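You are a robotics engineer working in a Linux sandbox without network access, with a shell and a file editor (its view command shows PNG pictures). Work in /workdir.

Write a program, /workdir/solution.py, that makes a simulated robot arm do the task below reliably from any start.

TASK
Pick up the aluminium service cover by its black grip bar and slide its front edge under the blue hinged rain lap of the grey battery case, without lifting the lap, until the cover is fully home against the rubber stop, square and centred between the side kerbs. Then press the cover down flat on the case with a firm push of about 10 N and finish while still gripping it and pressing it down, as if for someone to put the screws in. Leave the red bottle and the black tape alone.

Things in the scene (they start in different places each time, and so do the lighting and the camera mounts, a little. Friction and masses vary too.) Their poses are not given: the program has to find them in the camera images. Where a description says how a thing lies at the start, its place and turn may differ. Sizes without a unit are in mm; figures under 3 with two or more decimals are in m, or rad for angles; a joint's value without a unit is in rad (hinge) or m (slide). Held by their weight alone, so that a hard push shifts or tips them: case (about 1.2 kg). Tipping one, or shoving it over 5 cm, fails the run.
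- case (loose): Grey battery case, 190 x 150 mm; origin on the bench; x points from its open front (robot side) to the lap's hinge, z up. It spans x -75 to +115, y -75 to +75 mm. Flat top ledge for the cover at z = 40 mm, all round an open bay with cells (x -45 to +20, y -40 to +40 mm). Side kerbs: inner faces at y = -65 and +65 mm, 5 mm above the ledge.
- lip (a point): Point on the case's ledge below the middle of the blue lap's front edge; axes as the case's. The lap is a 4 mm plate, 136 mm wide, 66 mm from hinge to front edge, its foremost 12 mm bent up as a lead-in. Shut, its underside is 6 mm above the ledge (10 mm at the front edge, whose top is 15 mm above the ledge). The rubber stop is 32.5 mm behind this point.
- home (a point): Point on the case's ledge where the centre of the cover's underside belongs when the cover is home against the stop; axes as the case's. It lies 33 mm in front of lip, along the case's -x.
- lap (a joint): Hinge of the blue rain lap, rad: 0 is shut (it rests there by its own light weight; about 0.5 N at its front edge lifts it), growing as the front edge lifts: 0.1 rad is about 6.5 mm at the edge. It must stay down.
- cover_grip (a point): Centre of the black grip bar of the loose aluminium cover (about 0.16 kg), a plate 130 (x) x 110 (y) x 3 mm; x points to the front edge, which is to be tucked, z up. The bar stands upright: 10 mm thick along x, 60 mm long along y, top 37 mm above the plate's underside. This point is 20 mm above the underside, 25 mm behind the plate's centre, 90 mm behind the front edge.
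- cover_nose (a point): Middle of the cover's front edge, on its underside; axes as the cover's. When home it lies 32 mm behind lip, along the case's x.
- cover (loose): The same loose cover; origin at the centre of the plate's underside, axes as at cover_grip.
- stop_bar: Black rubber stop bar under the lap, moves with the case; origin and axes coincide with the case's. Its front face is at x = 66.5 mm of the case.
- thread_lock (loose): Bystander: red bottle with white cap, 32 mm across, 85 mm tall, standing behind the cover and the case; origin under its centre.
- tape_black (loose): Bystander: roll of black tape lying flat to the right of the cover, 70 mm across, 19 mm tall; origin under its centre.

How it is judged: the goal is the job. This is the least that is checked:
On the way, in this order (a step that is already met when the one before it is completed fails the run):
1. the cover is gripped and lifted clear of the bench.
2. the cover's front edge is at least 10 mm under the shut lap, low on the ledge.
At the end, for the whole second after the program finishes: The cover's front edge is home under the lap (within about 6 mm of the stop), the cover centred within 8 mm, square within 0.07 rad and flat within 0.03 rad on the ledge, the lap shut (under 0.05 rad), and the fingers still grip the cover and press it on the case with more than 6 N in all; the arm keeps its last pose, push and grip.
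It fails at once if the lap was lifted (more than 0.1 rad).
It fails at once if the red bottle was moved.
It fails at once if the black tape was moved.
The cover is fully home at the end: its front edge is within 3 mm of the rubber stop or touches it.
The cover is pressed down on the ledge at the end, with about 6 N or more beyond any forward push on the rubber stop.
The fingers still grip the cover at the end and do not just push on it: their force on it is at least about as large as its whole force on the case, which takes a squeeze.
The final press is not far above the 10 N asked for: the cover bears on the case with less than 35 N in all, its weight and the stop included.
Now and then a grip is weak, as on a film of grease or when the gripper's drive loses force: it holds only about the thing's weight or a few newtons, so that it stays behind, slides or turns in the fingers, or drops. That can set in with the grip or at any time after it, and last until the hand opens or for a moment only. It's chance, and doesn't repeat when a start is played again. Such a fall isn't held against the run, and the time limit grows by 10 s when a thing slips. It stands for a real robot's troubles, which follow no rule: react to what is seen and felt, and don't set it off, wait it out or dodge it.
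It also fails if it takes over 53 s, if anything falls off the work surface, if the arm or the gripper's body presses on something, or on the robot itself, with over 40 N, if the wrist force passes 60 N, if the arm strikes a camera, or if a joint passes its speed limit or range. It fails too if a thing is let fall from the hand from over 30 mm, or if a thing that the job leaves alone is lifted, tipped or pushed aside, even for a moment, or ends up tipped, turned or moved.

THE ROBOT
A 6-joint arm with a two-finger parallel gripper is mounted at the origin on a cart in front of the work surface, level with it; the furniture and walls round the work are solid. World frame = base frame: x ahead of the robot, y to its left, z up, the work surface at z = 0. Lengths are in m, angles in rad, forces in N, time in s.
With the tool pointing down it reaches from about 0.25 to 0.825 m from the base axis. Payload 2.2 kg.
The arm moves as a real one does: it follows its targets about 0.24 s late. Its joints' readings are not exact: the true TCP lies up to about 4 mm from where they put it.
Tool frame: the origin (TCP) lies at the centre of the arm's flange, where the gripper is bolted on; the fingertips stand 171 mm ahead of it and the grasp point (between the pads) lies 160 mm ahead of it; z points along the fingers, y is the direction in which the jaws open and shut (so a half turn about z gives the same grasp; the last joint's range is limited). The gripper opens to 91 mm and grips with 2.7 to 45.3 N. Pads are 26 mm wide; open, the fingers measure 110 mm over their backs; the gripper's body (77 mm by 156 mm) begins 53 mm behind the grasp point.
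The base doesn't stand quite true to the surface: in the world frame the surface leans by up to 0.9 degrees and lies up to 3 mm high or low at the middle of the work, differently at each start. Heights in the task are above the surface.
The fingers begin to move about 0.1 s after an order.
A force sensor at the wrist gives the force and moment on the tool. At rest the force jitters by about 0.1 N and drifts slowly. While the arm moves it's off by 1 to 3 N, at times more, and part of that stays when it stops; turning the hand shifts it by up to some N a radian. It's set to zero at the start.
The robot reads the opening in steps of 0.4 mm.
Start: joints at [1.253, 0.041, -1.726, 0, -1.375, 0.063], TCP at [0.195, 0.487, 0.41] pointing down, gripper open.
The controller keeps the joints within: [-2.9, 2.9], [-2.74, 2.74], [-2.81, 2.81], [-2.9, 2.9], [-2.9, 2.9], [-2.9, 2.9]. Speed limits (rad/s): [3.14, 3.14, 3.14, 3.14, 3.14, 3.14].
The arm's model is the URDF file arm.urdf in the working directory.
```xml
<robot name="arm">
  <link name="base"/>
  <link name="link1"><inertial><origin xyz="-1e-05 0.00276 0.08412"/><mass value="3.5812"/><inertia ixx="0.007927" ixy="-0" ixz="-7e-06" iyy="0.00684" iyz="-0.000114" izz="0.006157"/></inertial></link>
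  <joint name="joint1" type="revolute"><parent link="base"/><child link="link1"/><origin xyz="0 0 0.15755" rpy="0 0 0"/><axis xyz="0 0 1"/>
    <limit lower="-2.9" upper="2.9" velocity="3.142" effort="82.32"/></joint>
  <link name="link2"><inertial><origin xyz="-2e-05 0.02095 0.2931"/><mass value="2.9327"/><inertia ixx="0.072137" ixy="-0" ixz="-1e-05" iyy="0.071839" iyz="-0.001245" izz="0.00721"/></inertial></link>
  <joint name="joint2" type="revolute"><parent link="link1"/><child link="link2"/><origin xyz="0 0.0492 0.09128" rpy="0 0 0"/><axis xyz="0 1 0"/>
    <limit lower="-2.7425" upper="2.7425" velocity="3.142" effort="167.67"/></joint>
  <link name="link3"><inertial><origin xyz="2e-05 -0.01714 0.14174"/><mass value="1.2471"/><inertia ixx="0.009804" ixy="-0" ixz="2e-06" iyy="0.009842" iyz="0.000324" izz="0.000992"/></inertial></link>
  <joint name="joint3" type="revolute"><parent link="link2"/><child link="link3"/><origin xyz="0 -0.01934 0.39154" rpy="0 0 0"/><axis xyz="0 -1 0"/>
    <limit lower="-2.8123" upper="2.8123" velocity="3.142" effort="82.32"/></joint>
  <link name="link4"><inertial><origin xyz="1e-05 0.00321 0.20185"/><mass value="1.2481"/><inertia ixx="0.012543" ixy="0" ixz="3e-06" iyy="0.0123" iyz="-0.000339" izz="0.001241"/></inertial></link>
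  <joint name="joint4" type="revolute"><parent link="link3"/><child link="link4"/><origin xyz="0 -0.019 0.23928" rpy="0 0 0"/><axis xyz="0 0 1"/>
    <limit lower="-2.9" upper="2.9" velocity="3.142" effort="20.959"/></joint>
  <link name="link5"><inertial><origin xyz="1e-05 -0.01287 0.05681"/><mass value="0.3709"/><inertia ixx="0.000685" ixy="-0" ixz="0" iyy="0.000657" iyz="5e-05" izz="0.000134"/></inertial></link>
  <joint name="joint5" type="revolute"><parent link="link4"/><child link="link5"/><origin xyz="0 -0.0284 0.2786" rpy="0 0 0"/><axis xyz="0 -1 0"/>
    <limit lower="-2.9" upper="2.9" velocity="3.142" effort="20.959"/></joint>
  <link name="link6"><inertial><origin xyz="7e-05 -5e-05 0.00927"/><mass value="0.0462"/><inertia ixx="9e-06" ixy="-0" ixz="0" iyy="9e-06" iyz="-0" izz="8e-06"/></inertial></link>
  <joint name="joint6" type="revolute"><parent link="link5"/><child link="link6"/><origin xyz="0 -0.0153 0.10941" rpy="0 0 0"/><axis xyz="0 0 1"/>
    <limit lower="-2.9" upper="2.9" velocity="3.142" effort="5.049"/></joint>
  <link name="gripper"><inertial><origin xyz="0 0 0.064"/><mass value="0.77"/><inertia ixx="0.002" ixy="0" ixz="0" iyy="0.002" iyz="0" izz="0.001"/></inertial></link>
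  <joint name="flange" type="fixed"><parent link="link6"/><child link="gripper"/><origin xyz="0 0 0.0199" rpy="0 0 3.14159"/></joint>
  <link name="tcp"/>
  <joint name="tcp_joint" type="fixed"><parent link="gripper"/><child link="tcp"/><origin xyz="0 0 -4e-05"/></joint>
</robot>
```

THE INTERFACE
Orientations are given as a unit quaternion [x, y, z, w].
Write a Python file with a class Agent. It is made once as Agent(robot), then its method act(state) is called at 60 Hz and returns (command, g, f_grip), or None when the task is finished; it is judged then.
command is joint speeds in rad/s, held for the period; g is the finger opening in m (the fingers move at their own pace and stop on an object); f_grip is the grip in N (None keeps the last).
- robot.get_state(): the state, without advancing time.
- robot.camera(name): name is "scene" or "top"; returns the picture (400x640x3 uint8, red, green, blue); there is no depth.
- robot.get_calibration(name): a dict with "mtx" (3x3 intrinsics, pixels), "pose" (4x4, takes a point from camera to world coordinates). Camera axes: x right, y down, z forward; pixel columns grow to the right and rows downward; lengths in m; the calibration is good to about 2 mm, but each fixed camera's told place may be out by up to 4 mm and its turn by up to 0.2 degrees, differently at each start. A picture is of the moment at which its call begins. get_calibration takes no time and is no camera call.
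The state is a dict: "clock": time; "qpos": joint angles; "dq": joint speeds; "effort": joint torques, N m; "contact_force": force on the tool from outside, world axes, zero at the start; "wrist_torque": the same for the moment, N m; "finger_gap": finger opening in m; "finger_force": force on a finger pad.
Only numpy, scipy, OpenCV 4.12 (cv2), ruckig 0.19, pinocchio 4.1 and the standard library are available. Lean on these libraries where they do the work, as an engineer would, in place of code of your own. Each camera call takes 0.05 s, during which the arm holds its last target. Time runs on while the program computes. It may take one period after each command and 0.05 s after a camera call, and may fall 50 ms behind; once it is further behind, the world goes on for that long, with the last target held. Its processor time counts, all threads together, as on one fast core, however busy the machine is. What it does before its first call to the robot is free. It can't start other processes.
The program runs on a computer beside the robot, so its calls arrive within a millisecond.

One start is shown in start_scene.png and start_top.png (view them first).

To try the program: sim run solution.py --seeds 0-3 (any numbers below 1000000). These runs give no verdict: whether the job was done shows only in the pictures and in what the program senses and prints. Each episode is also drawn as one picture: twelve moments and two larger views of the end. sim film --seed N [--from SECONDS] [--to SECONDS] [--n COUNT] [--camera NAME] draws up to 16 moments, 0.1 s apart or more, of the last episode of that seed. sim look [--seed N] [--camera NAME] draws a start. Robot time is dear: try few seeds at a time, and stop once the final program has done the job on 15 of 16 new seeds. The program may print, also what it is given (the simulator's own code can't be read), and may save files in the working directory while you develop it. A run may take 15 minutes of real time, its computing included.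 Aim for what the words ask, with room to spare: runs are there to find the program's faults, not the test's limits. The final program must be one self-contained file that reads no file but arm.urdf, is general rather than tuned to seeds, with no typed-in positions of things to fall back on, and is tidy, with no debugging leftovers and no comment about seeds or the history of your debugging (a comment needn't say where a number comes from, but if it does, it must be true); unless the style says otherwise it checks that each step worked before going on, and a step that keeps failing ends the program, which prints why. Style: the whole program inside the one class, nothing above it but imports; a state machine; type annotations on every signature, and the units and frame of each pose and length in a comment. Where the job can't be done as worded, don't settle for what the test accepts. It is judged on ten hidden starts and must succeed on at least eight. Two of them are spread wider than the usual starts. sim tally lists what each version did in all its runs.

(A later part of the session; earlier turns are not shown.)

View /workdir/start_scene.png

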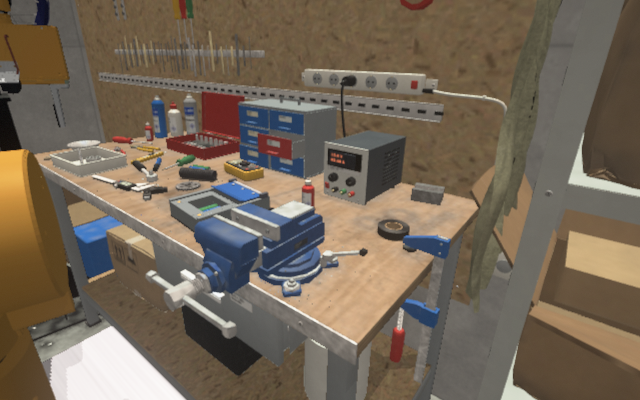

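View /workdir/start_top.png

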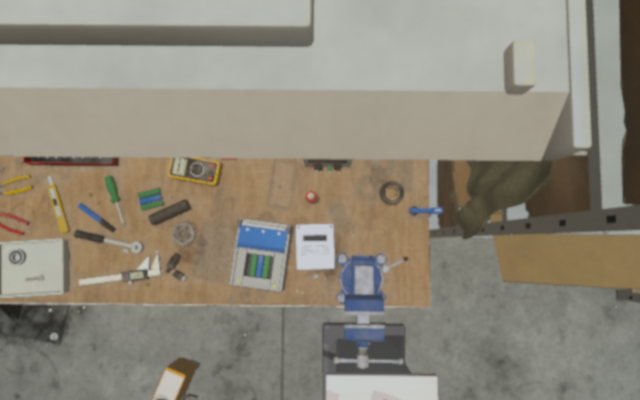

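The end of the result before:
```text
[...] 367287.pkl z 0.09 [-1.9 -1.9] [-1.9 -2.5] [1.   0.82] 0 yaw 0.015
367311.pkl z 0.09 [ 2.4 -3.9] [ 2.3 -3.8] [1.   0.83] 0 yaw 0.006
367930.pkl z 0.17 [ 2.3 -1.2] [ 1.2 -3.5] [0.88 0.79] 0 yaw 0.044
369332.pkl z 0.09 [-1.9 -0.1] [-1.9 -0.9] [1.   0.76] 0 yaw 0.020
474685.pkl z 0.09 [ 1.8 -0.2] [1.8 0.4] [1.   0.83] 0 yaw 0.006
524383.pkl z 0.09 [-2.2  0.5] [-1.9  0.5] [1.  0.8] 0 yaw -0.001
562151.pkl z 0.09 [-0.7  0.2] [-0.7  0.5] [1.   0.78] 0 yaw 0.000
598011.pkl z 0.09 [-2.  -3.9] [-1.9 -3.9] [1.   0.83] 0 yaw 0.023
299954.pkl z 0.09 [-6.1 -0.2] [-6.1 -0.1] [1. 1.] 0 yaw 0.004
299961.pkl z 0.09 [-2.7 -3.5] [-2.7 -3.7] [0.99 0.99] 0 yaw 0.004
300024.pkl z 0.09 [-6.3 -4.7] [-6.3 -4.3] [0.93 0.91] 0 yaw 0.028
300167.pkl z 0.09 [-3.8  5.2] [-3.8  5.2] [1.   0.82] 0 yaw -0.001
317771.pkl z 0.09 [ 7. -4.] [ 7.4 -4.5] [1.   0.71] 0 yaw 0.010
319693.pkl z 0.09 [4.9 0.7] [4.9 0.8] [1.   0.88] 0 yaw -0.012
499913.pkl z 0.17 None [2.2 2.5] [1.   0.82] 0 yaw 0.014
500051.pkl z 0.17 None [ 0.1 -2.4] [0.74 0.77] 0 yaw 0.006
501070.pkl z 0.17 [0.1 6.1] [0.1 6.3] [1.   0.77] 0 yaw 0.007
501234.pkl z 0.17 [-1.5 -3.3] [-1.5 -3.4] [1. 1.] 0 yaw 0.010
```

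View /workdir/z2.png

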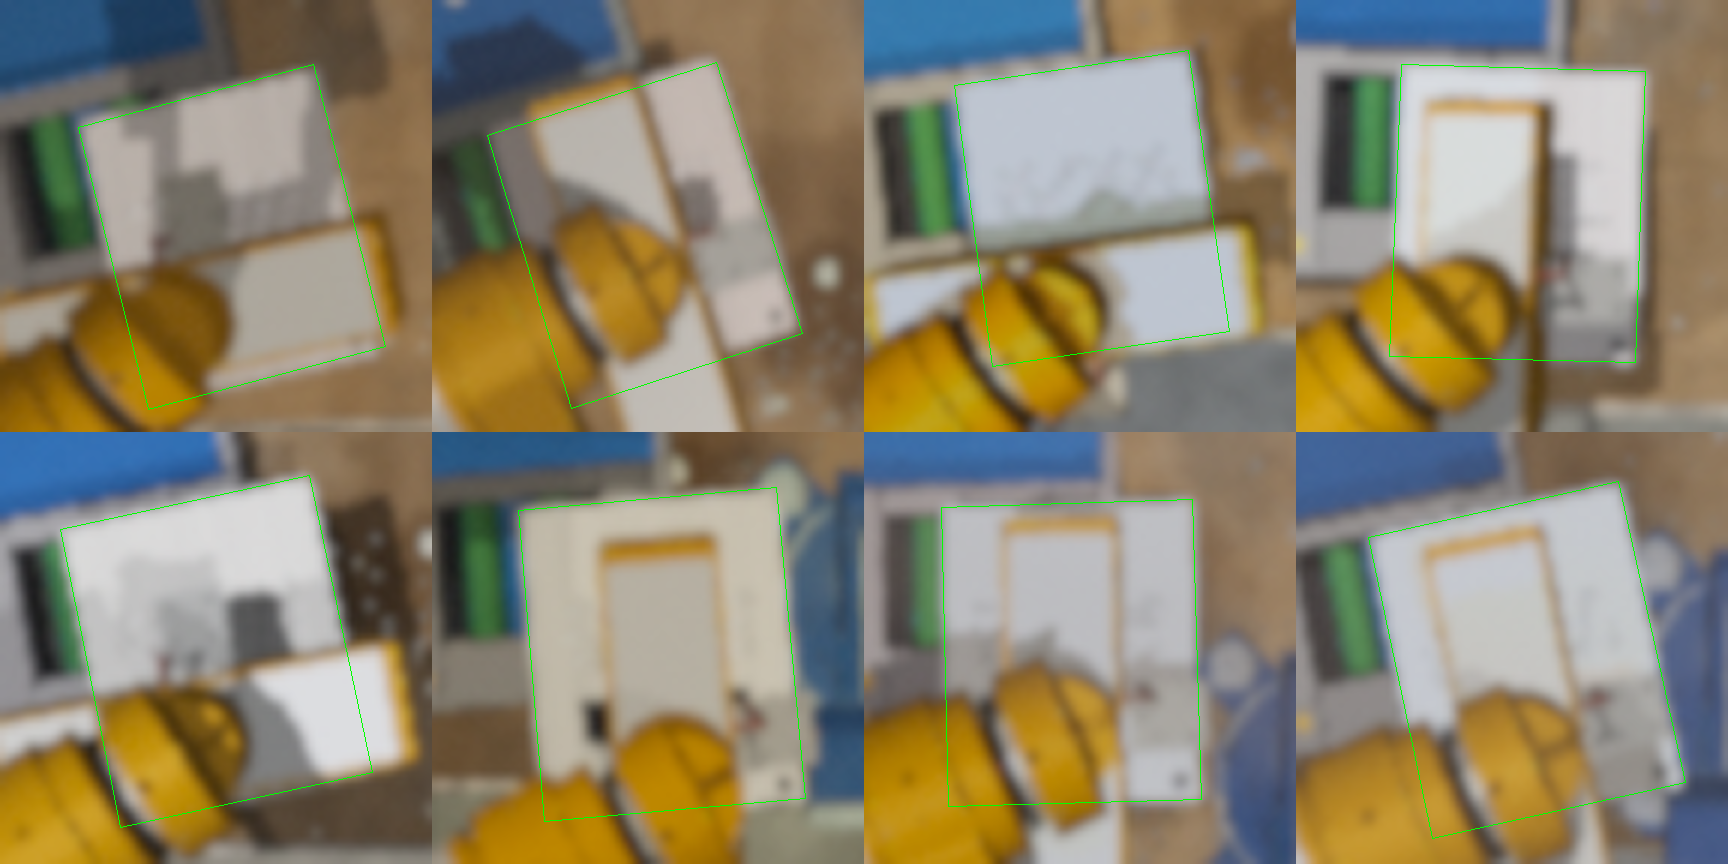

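```bash
cd /workdir; awk 'length>120' solution.py; md5sum solution.py; sim run solution.py --seeds 2000-2007 | sed 's/(forces smoothed.*limit)//' | grep -v '^  printed'
```

```text
14ca06c72d2e27cb50364b7e923d4b4f  solution.py
seed 2000: ran (25.32 s, 0.73 s of it while the program computed)
  peaks : {'wrist_N': 14.81, 'joint_speed': 0.55}
    24.0 s: the cover is home, pressed with 10.1 N
seed 2001: ran (26.38 s, 0.7 s of it while the program computed)
  peaks : {'wrist_N': 21.56, 'joint_speed': 0.55}
    25.1 s: the cover is home, pressed with 11.9 N
seed 2002: ran (26.12 s, 0.8 s of it while the program computed)
  peaks : {'wrist_N': 15.33, 'joint_speed': 0.57}
    24.8 s: the cover is home, pressed with 10.7 N
seed 2003: ran (27.88 s, 0.75 s of it while the program computed)
  peaks : {'wrist_N': 23.19, 'joint_speed': 0.47}
    26.6 s: the cover is home, pressed with 12.2 N
seed 2004: ran (25.98 s, 0.75 s of it while the program computed)
  peaks : {'wrist_N': 12.55, 'joint_speed': 0.45}
    24.7 s: the cover is home, pressed with 12.6 N
seed 2005: ran (26.94 s, 0.72 s of it while the program computed)
  peaks : {'wrist_N': 10.31, 'joint_speed': 0.43}
    25.6 s: the cover is home, pressed with 8.9 N
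seed 2006: ran (28.92 s, 0.79 s of it while the program computed)
  peaks : {'wrist_N': 11.69, 'joint_speed': 0.46}
    27.6 s: the cover is home, pressed with 11.4 N
seed 2007: ran (24.8 s, 0.75 s of it while the program computed)
  peaks : {'wrist_N': 12.92, 'joint_speed': 0.55}
    23.5 s: the cover is home, pressed with 11.2 N
seed 2000 drawn, picture: /workdir/pics/film_52_2000.png
seed 2001 drawn, picture: /workdir/pics/film_52_2001.png
seed 2002 drawn, picture: /workdir/pics/film_52_2002.png
seed 2003 drawn, picture: /workdir/pics/film_52_2003.png
seed 2004 drawn, picture: /workdir/pics/film_52_2004.png
seed 2005 drawn, picture: /workdir/pics/film_52_2005.png
seed 2006 drawn, picture: /workdir/pics/film_52_2006.png
seed 2007 drawn, picture: /workdir/pics/film_52_2007.png
8 run
```

```bash
cd /workdir; sim run solution.py --seeds 2008-2015 | sed 's/(forces smoothed.*limit)//' | grep -v -e '^  printed' -e drawn
python3 - <<'E'
import cv2,glob,numpy as np
T=[];S=[]
for k in range(2000,2016):
    im=cv2.imread(glob.glob(f'pics/film_*_{k}.png')[-1]);a=im[675:,:600];b=im[675:,600:]
    t=cv2.resize(a[165:365,185:435],None,fx=1.8,fy=1.8,interpolation=cv2.INTER_CUBIC);cv2.putText(t,str(k),(5,20),0,.7,(255,255,255),2);T.append(t)
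    S.append(cv2.resize(b[160:280,110:330],None,fx=2.1,fy=2.1,interpolation=cv2.INTER_CUBIC))
for n,L in(('z1',T),('z2',S)):cv2.imwrite(n+'.png',np.vstack([np.hstack(L[i*4:i*4+4]) for i in range(4)]))
E
```

View /workdir/z1.png

View /workdir/z2.png

```text
seed 2008: ran (27.12 s, 0.82 s of it while the program computed)
  peaks : {'wrist_N': 14.73, 'joint_speed': 0.76}
    25.8 s: the cover is home, pressed with 11.8 N
seed 2009: ran (24.13 s, 0.78 s of it while the program computed)
  peaks : {'wrist_N': 15.12, 'joint_speed': 0.8}
    22.8 s: the cover is home, pressed with 9.1 N
seed 2010: ran (36.02 s, 1.12 s of it while the program computed)
  peaks : {'wrist_N': 11.21, 'joint_speed': 0.55}
    8.2 s, carry: the cover left the fingers; going to 'withdraw'
    34.7 s: the cover is home, pressed with 10.9 N
seed 2011: ran (29.12 s, 0.78 s of it while the program computed)
  peaks : {'wrist_N': 12.34, 'joint_speed': 0.8}
    15.8 s, slide: the cover jammed on its way in; going to 'regrip'
    27.8 s: the cover is home, pressed with 10.8 N
seed 2012: ran (27.77 s, 0.76 s of it while the program computed)
  peaks : {'wrist_N': 11.09, 'joint_speed': 0.56}
    26.5 s: the cover is home, pressed with 10.9 N
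seed 2013: ran (24.7 s, 0.7 s of it while the program computed)
  peaks : {'wrist_N': 16.1, 'joint_speed': 0.45}
    23.4 s: the cover is home, pressed with 11.6 N
seed 2014: ran (25.88 s, 0.73 s of it while the program computed)
  peaks : {'wrist_N': 11.72, 'joint_speed': 0.44}
    24.6 s: the cover is home, pressed with 10.8 N
seed 2015: ran (33.11 s, 0.74 s of it while the program computed)
  peaks : {'wrist_N': 14.65, 'joint_speed': 0.46}
    17.2 s, land: the cover slipped in the fingers; going to 'regrip'
    31.8 s: the cover is home, pressed with 10.1 N
8 run
```

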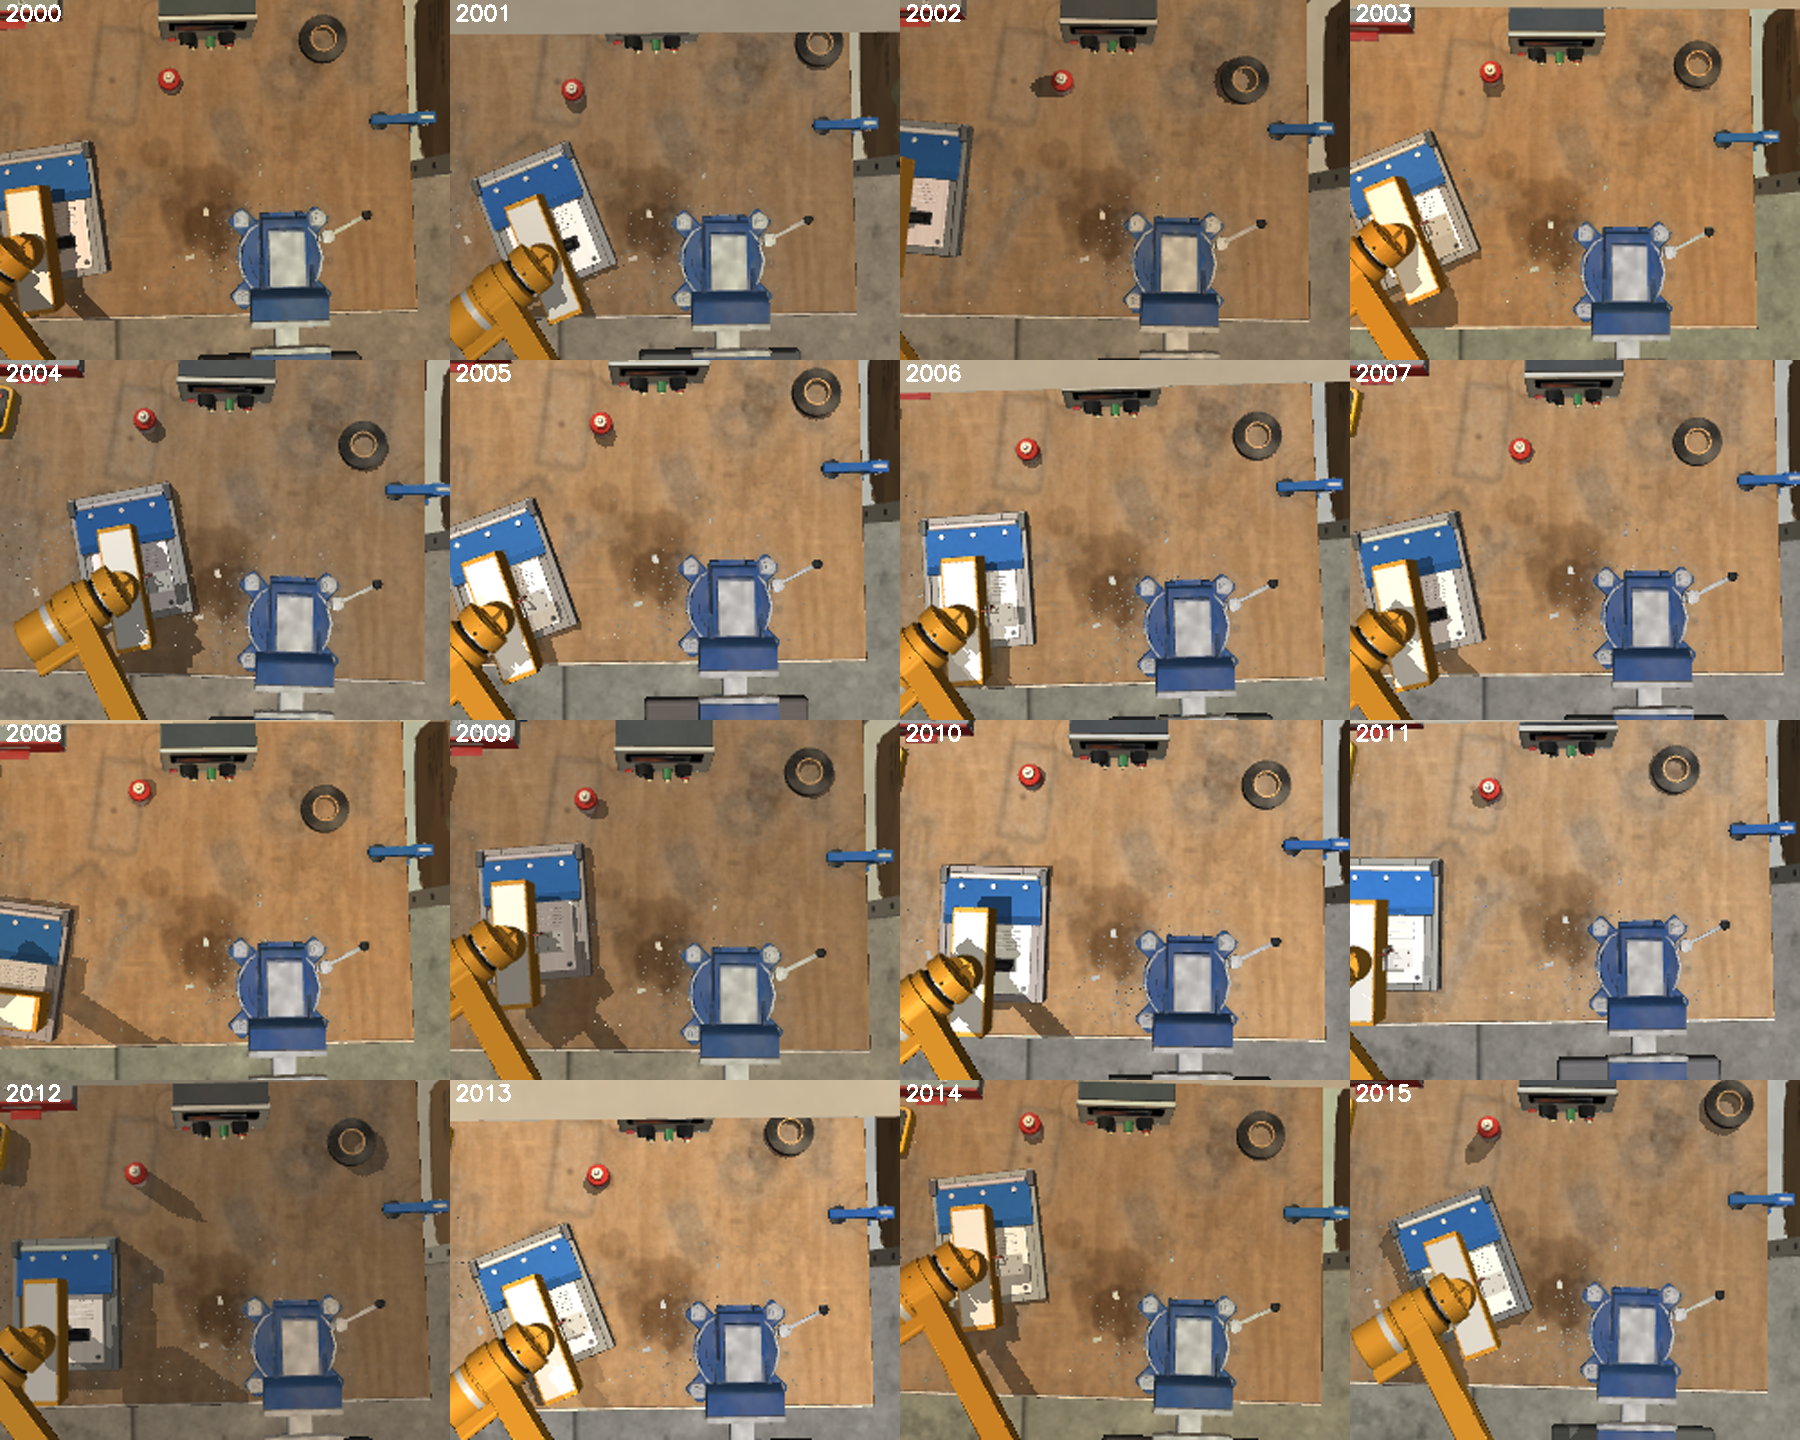

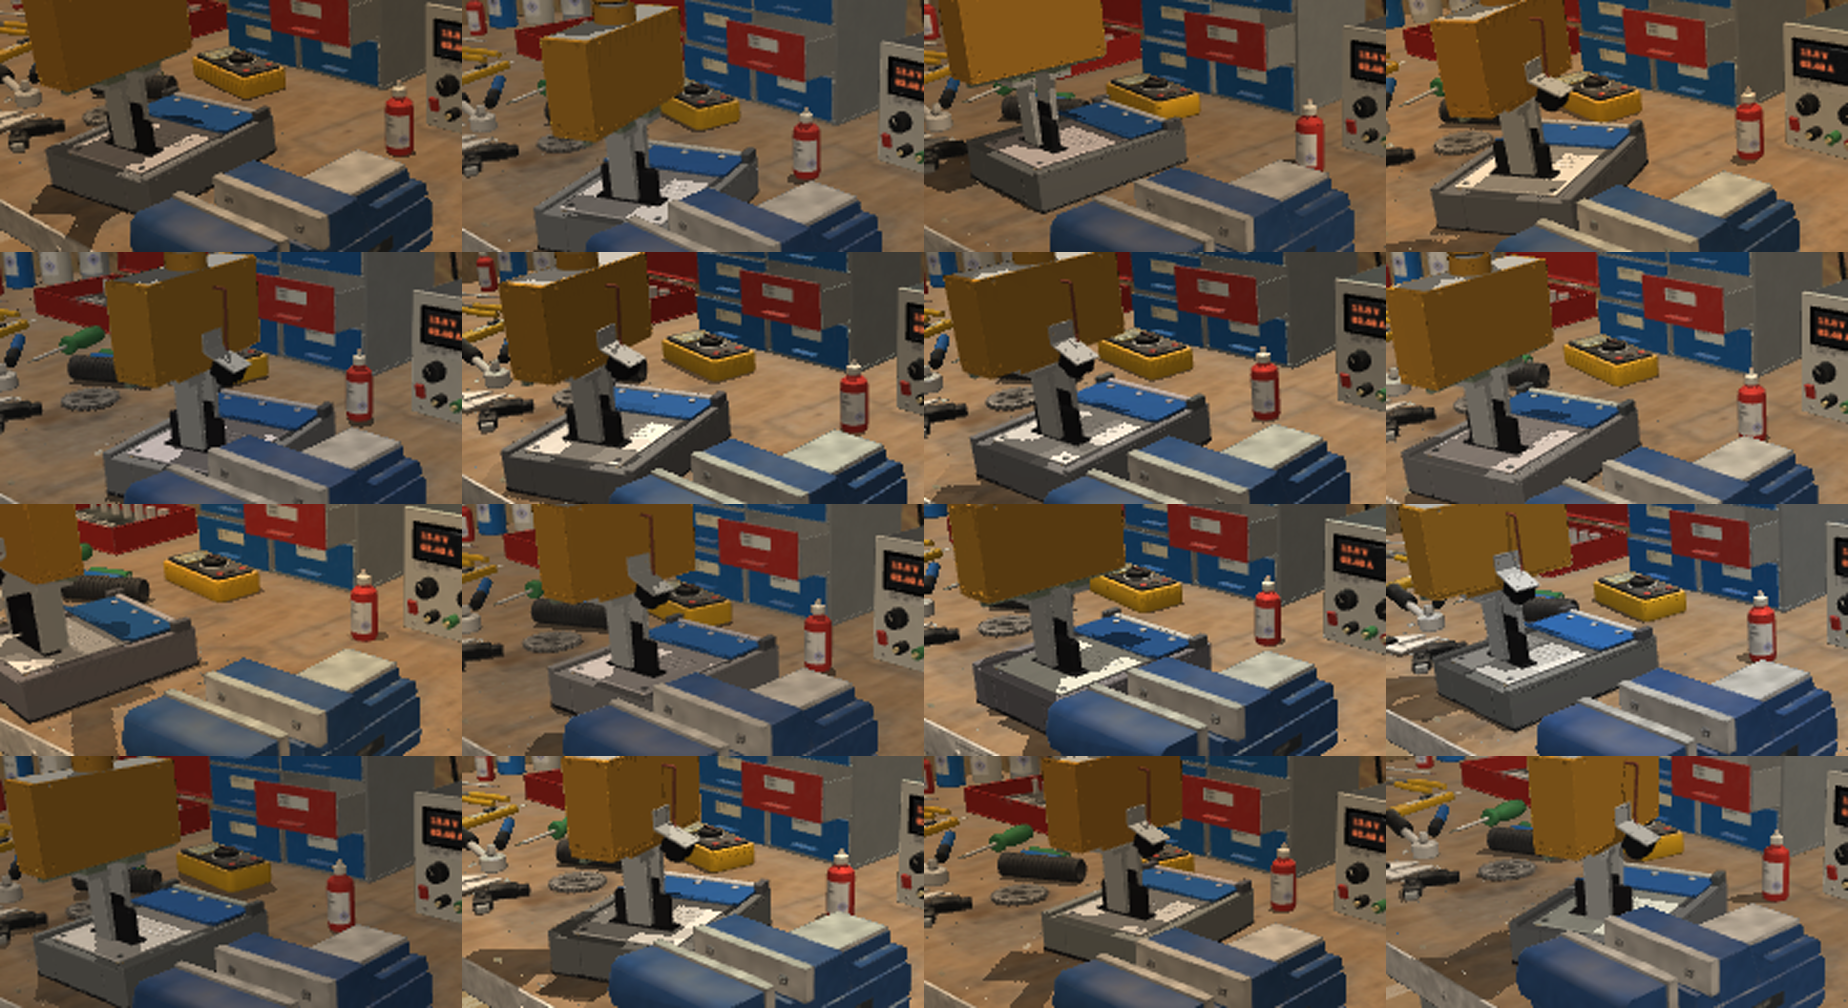

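```bash
cd /workdir; python3 - <<'E'
import cv2,subprocess,numpy as np
def film(k,a,b,n,c):return cv2.imread(subprocess.run(f'sim film --seed {k} --from {a} --to {b} --n {n} --camera {c}',shell=True,capture_output=True,text=True).stdout.split()[-1])
for k in range(2000,2016):
    im=film(k,0,99,2,'top');w=im.shape[1]//2;a,b=im[:450,:w].astype(float),im[:450,w:].astype(float);o=[]
    roi=(slice(150,250),slice(225,420))
    r=lambda x:np.clip((x[roi][...,2]-2.2*x[roi][...,1]),0,None)
    m=cv2.GaussianBlur(r(a),(0,0),4);m[:25]=0;j,i=np.unravel_index(m.argmax(),m.shape);c=lambda x:np.array([(x*g).sum()/x.sum() for g in np.indices(x.shape)])
    W=(slice(j-9,j+10),slice(max(i-9,0),i+10));T=(slice(160,225),slice(365,412))
    print(k,'bottle px',np.round(c(r(b)[W])-c(r(a)[W]),2),'tape area changed px',int((np.abs(a[T]-b[T]).max(2)>25).sum()))
rows=[]
for k,a,b in((2010,7.4,8.9),(2011,15,16.5),(2015,12,18)):
    im=film(k,a,b,4,'scene');rows.append(np.hstack([cv2.resize(im[y+110:y+290,x+110:x+380],None,fx=1.7,fy=1.7) for y in(0,450) for x in(0,600)]))
cv2.imwrite('z1.png',np.vstack(rows))
E
sim tally | tail -8; md5sum solution.py
```

View /workdir/z1.png

```text
2000 bottle px [0. 0.] tape area changed px 0
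2001 bottle px [0. 0.] tape area changed px 0
2002 bottle px [0. 0.] tape area changed px 0
2003 bottle px [0. 0.] tape area changed px 0
2004 bottle px [0. 0.] tape area changed px 0
2005 bottle px [0. 0.] tape area changed px 79
2006 bottle px [0. 0.] tape area changed px 0
2007 bottle px [0. 0.] tape area changed px 0
2008 bottle px [0. 0.] tape area changed px 0
2009 bottle px [0. 0.] tape area changed px 0
2010 bottle px [0. 0.] tape area changed px 0
2011 bottle px [0. 0.] tape area changed px 0
2012 bottle px [0. 0.] tape area changed px 0
2013 bottle px [0. 0.] tape area changed px 0
2014 bottle px [0. 0.] tape area changed px 0
2015 bottle px [0. 0.] tape area changed px 0
version 8, dev.py: 1 runs, on seeds 0; peak wrist force 16 N, highest fall 7 mm, largest shift of a thing to be left alone 0 mm
version 9, dev.py: 1 runs, on seeds 8; peak wrist force 14 N, highest fall 0 mm, largest shift of a thing to be left alone 0 mm
version 10, dev.py: 1 runs, on seeds 18; peak wrist force 13 N, highest fall 0 mm, largest shift of a thing to be left alone 0 mm
version 11, dev.py: 1 runs, on seeds 16; peak wrist force 17 N, highest fall 2 mm, largest shift of a thing to be left alone 0 mm
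version 12, dev.py: 6 runs, on seeds 111,153,300-303; peak wrist force 17 N, highest fall 1 mm, largest shift of a thing to be left alone 0 mm
version 13, solution.py: 8 runs, on seeds 1000-1007; peak wrist force 22 N, highest fall 0 mm, largest shift of a thing to be left alone 0 mm
version 14, dev.py: 4 runs, on seeds 42,136,1002-1003; peak wrist force 13 N, highest fall 0 mm, largest shift of a thing to be left alone 0 mm
version 15, solution.py as it stands: 16 runs, on seeds 2000-2015; peak wrist force 23 N, highest fall 0 mm, largest shift of a thing to be left alone 0 mm
14ca06c72d2e27cb50364b7e923d4b4f  solution.py
```

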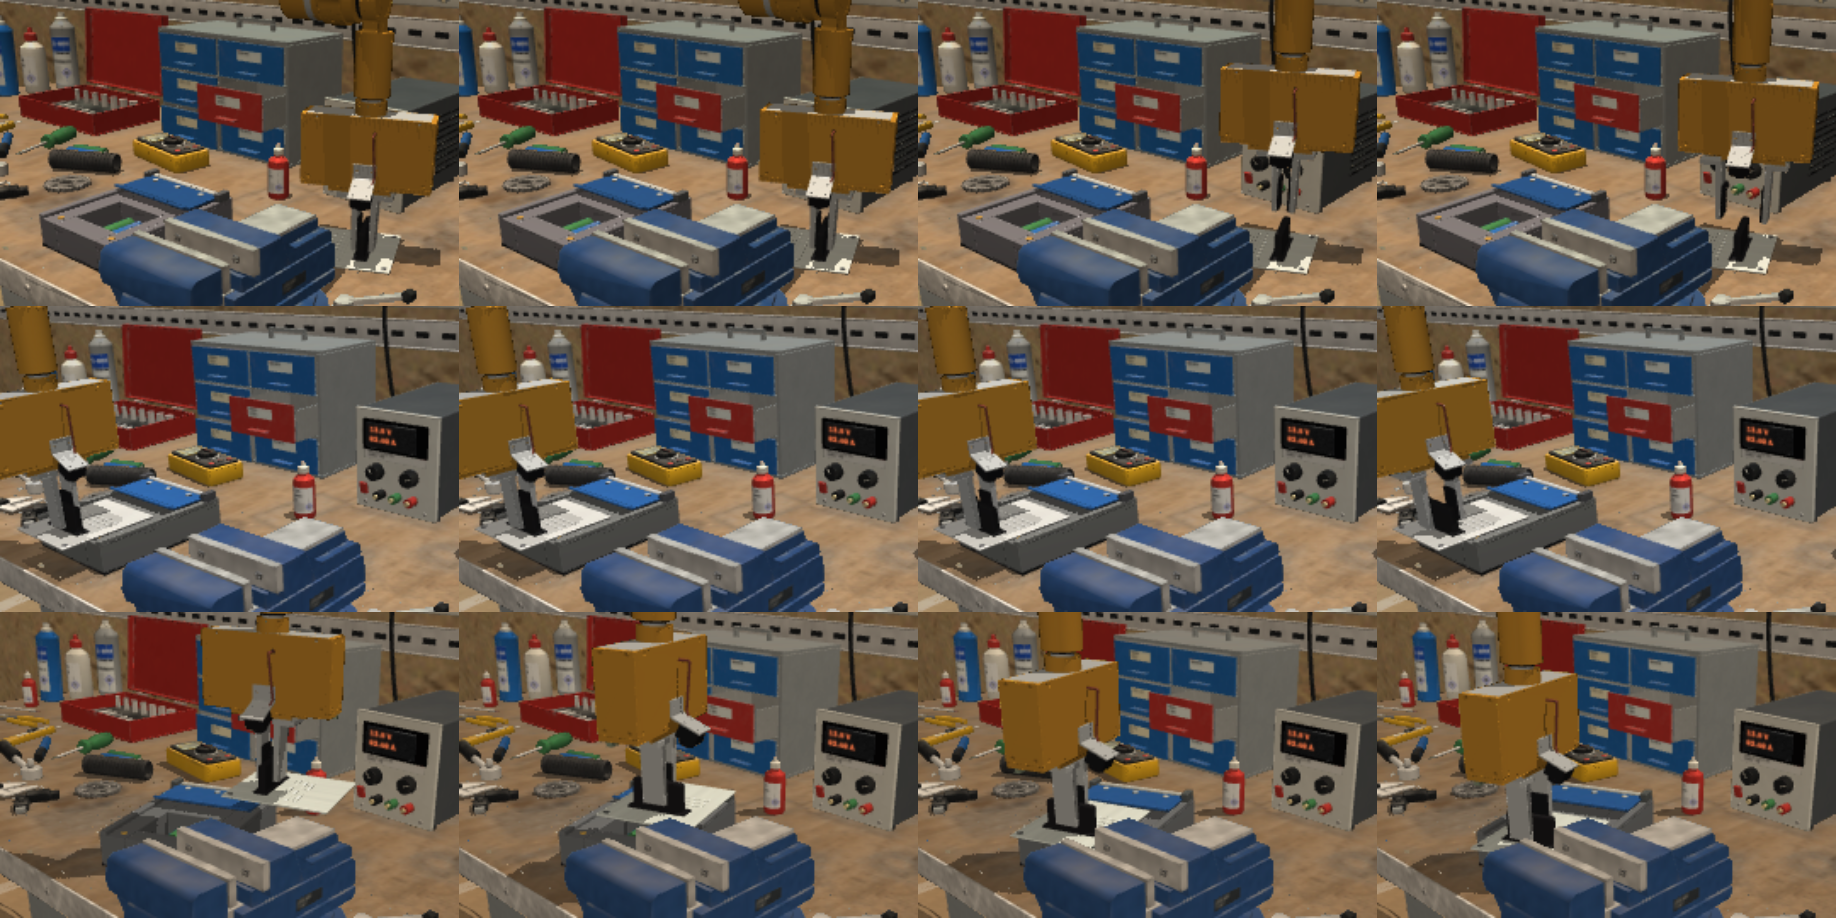

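```bash
cd /workdir; mkdir -p dev; for f in *.py *.sh z1.png z2.png d looks; do [ $f != solution.py ] && mv $f dev/; done; rm -rf __pycache__; ls; md5sum solution.py; sim tally | head -8
```

```text
arm.urdf
dev
pics
solution.py
start_scene.png
start_top.png
14ca06c72d2e27cb50364b7e923d4b4f  solution.py
versions 1-3: 7 runs
version 4, dev.py: 2 runs, on seeds 2-3; peak wrist force 15 N, highest fall 0 mm, largest shift of a thing to be left alone 0 mm
version 5, dev.py: 4 runs, on seeds 2-5; peak wrist force 17 N, highest fall 0 mm, largest shift of a thing to be left alone 0 mm
version 6, dev.py: 5 runs, on seeds 13,46,83,87,98; peak wrist force 18 N, highest fall 0 mm, largest shift of a thing to be left alone 0 mm
version 7, dev.py: 4 runs, on seeds 6,46,87,98; peak wrist force 18 N, highest fall 0 mm, largest shift of a thing to be left alone 0 mm
version 8, dev.py: 1 runs, on seeds 0; peak wrist force 16 N, highest fall 7 mm, largest shift of a thing to be left alone 0 mm
version 9, dev.py: 1 runs, on seeds 8; peak wrist force 14 N, highest fall 0 mm, largest shift of a thing to be left alone 0 mm
version 10, dev.py: 1 runs, on seeds 18; peak wrist force 13 N, highest fall 0 mm, largest shift of a thing to be left alone 0 mm
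```

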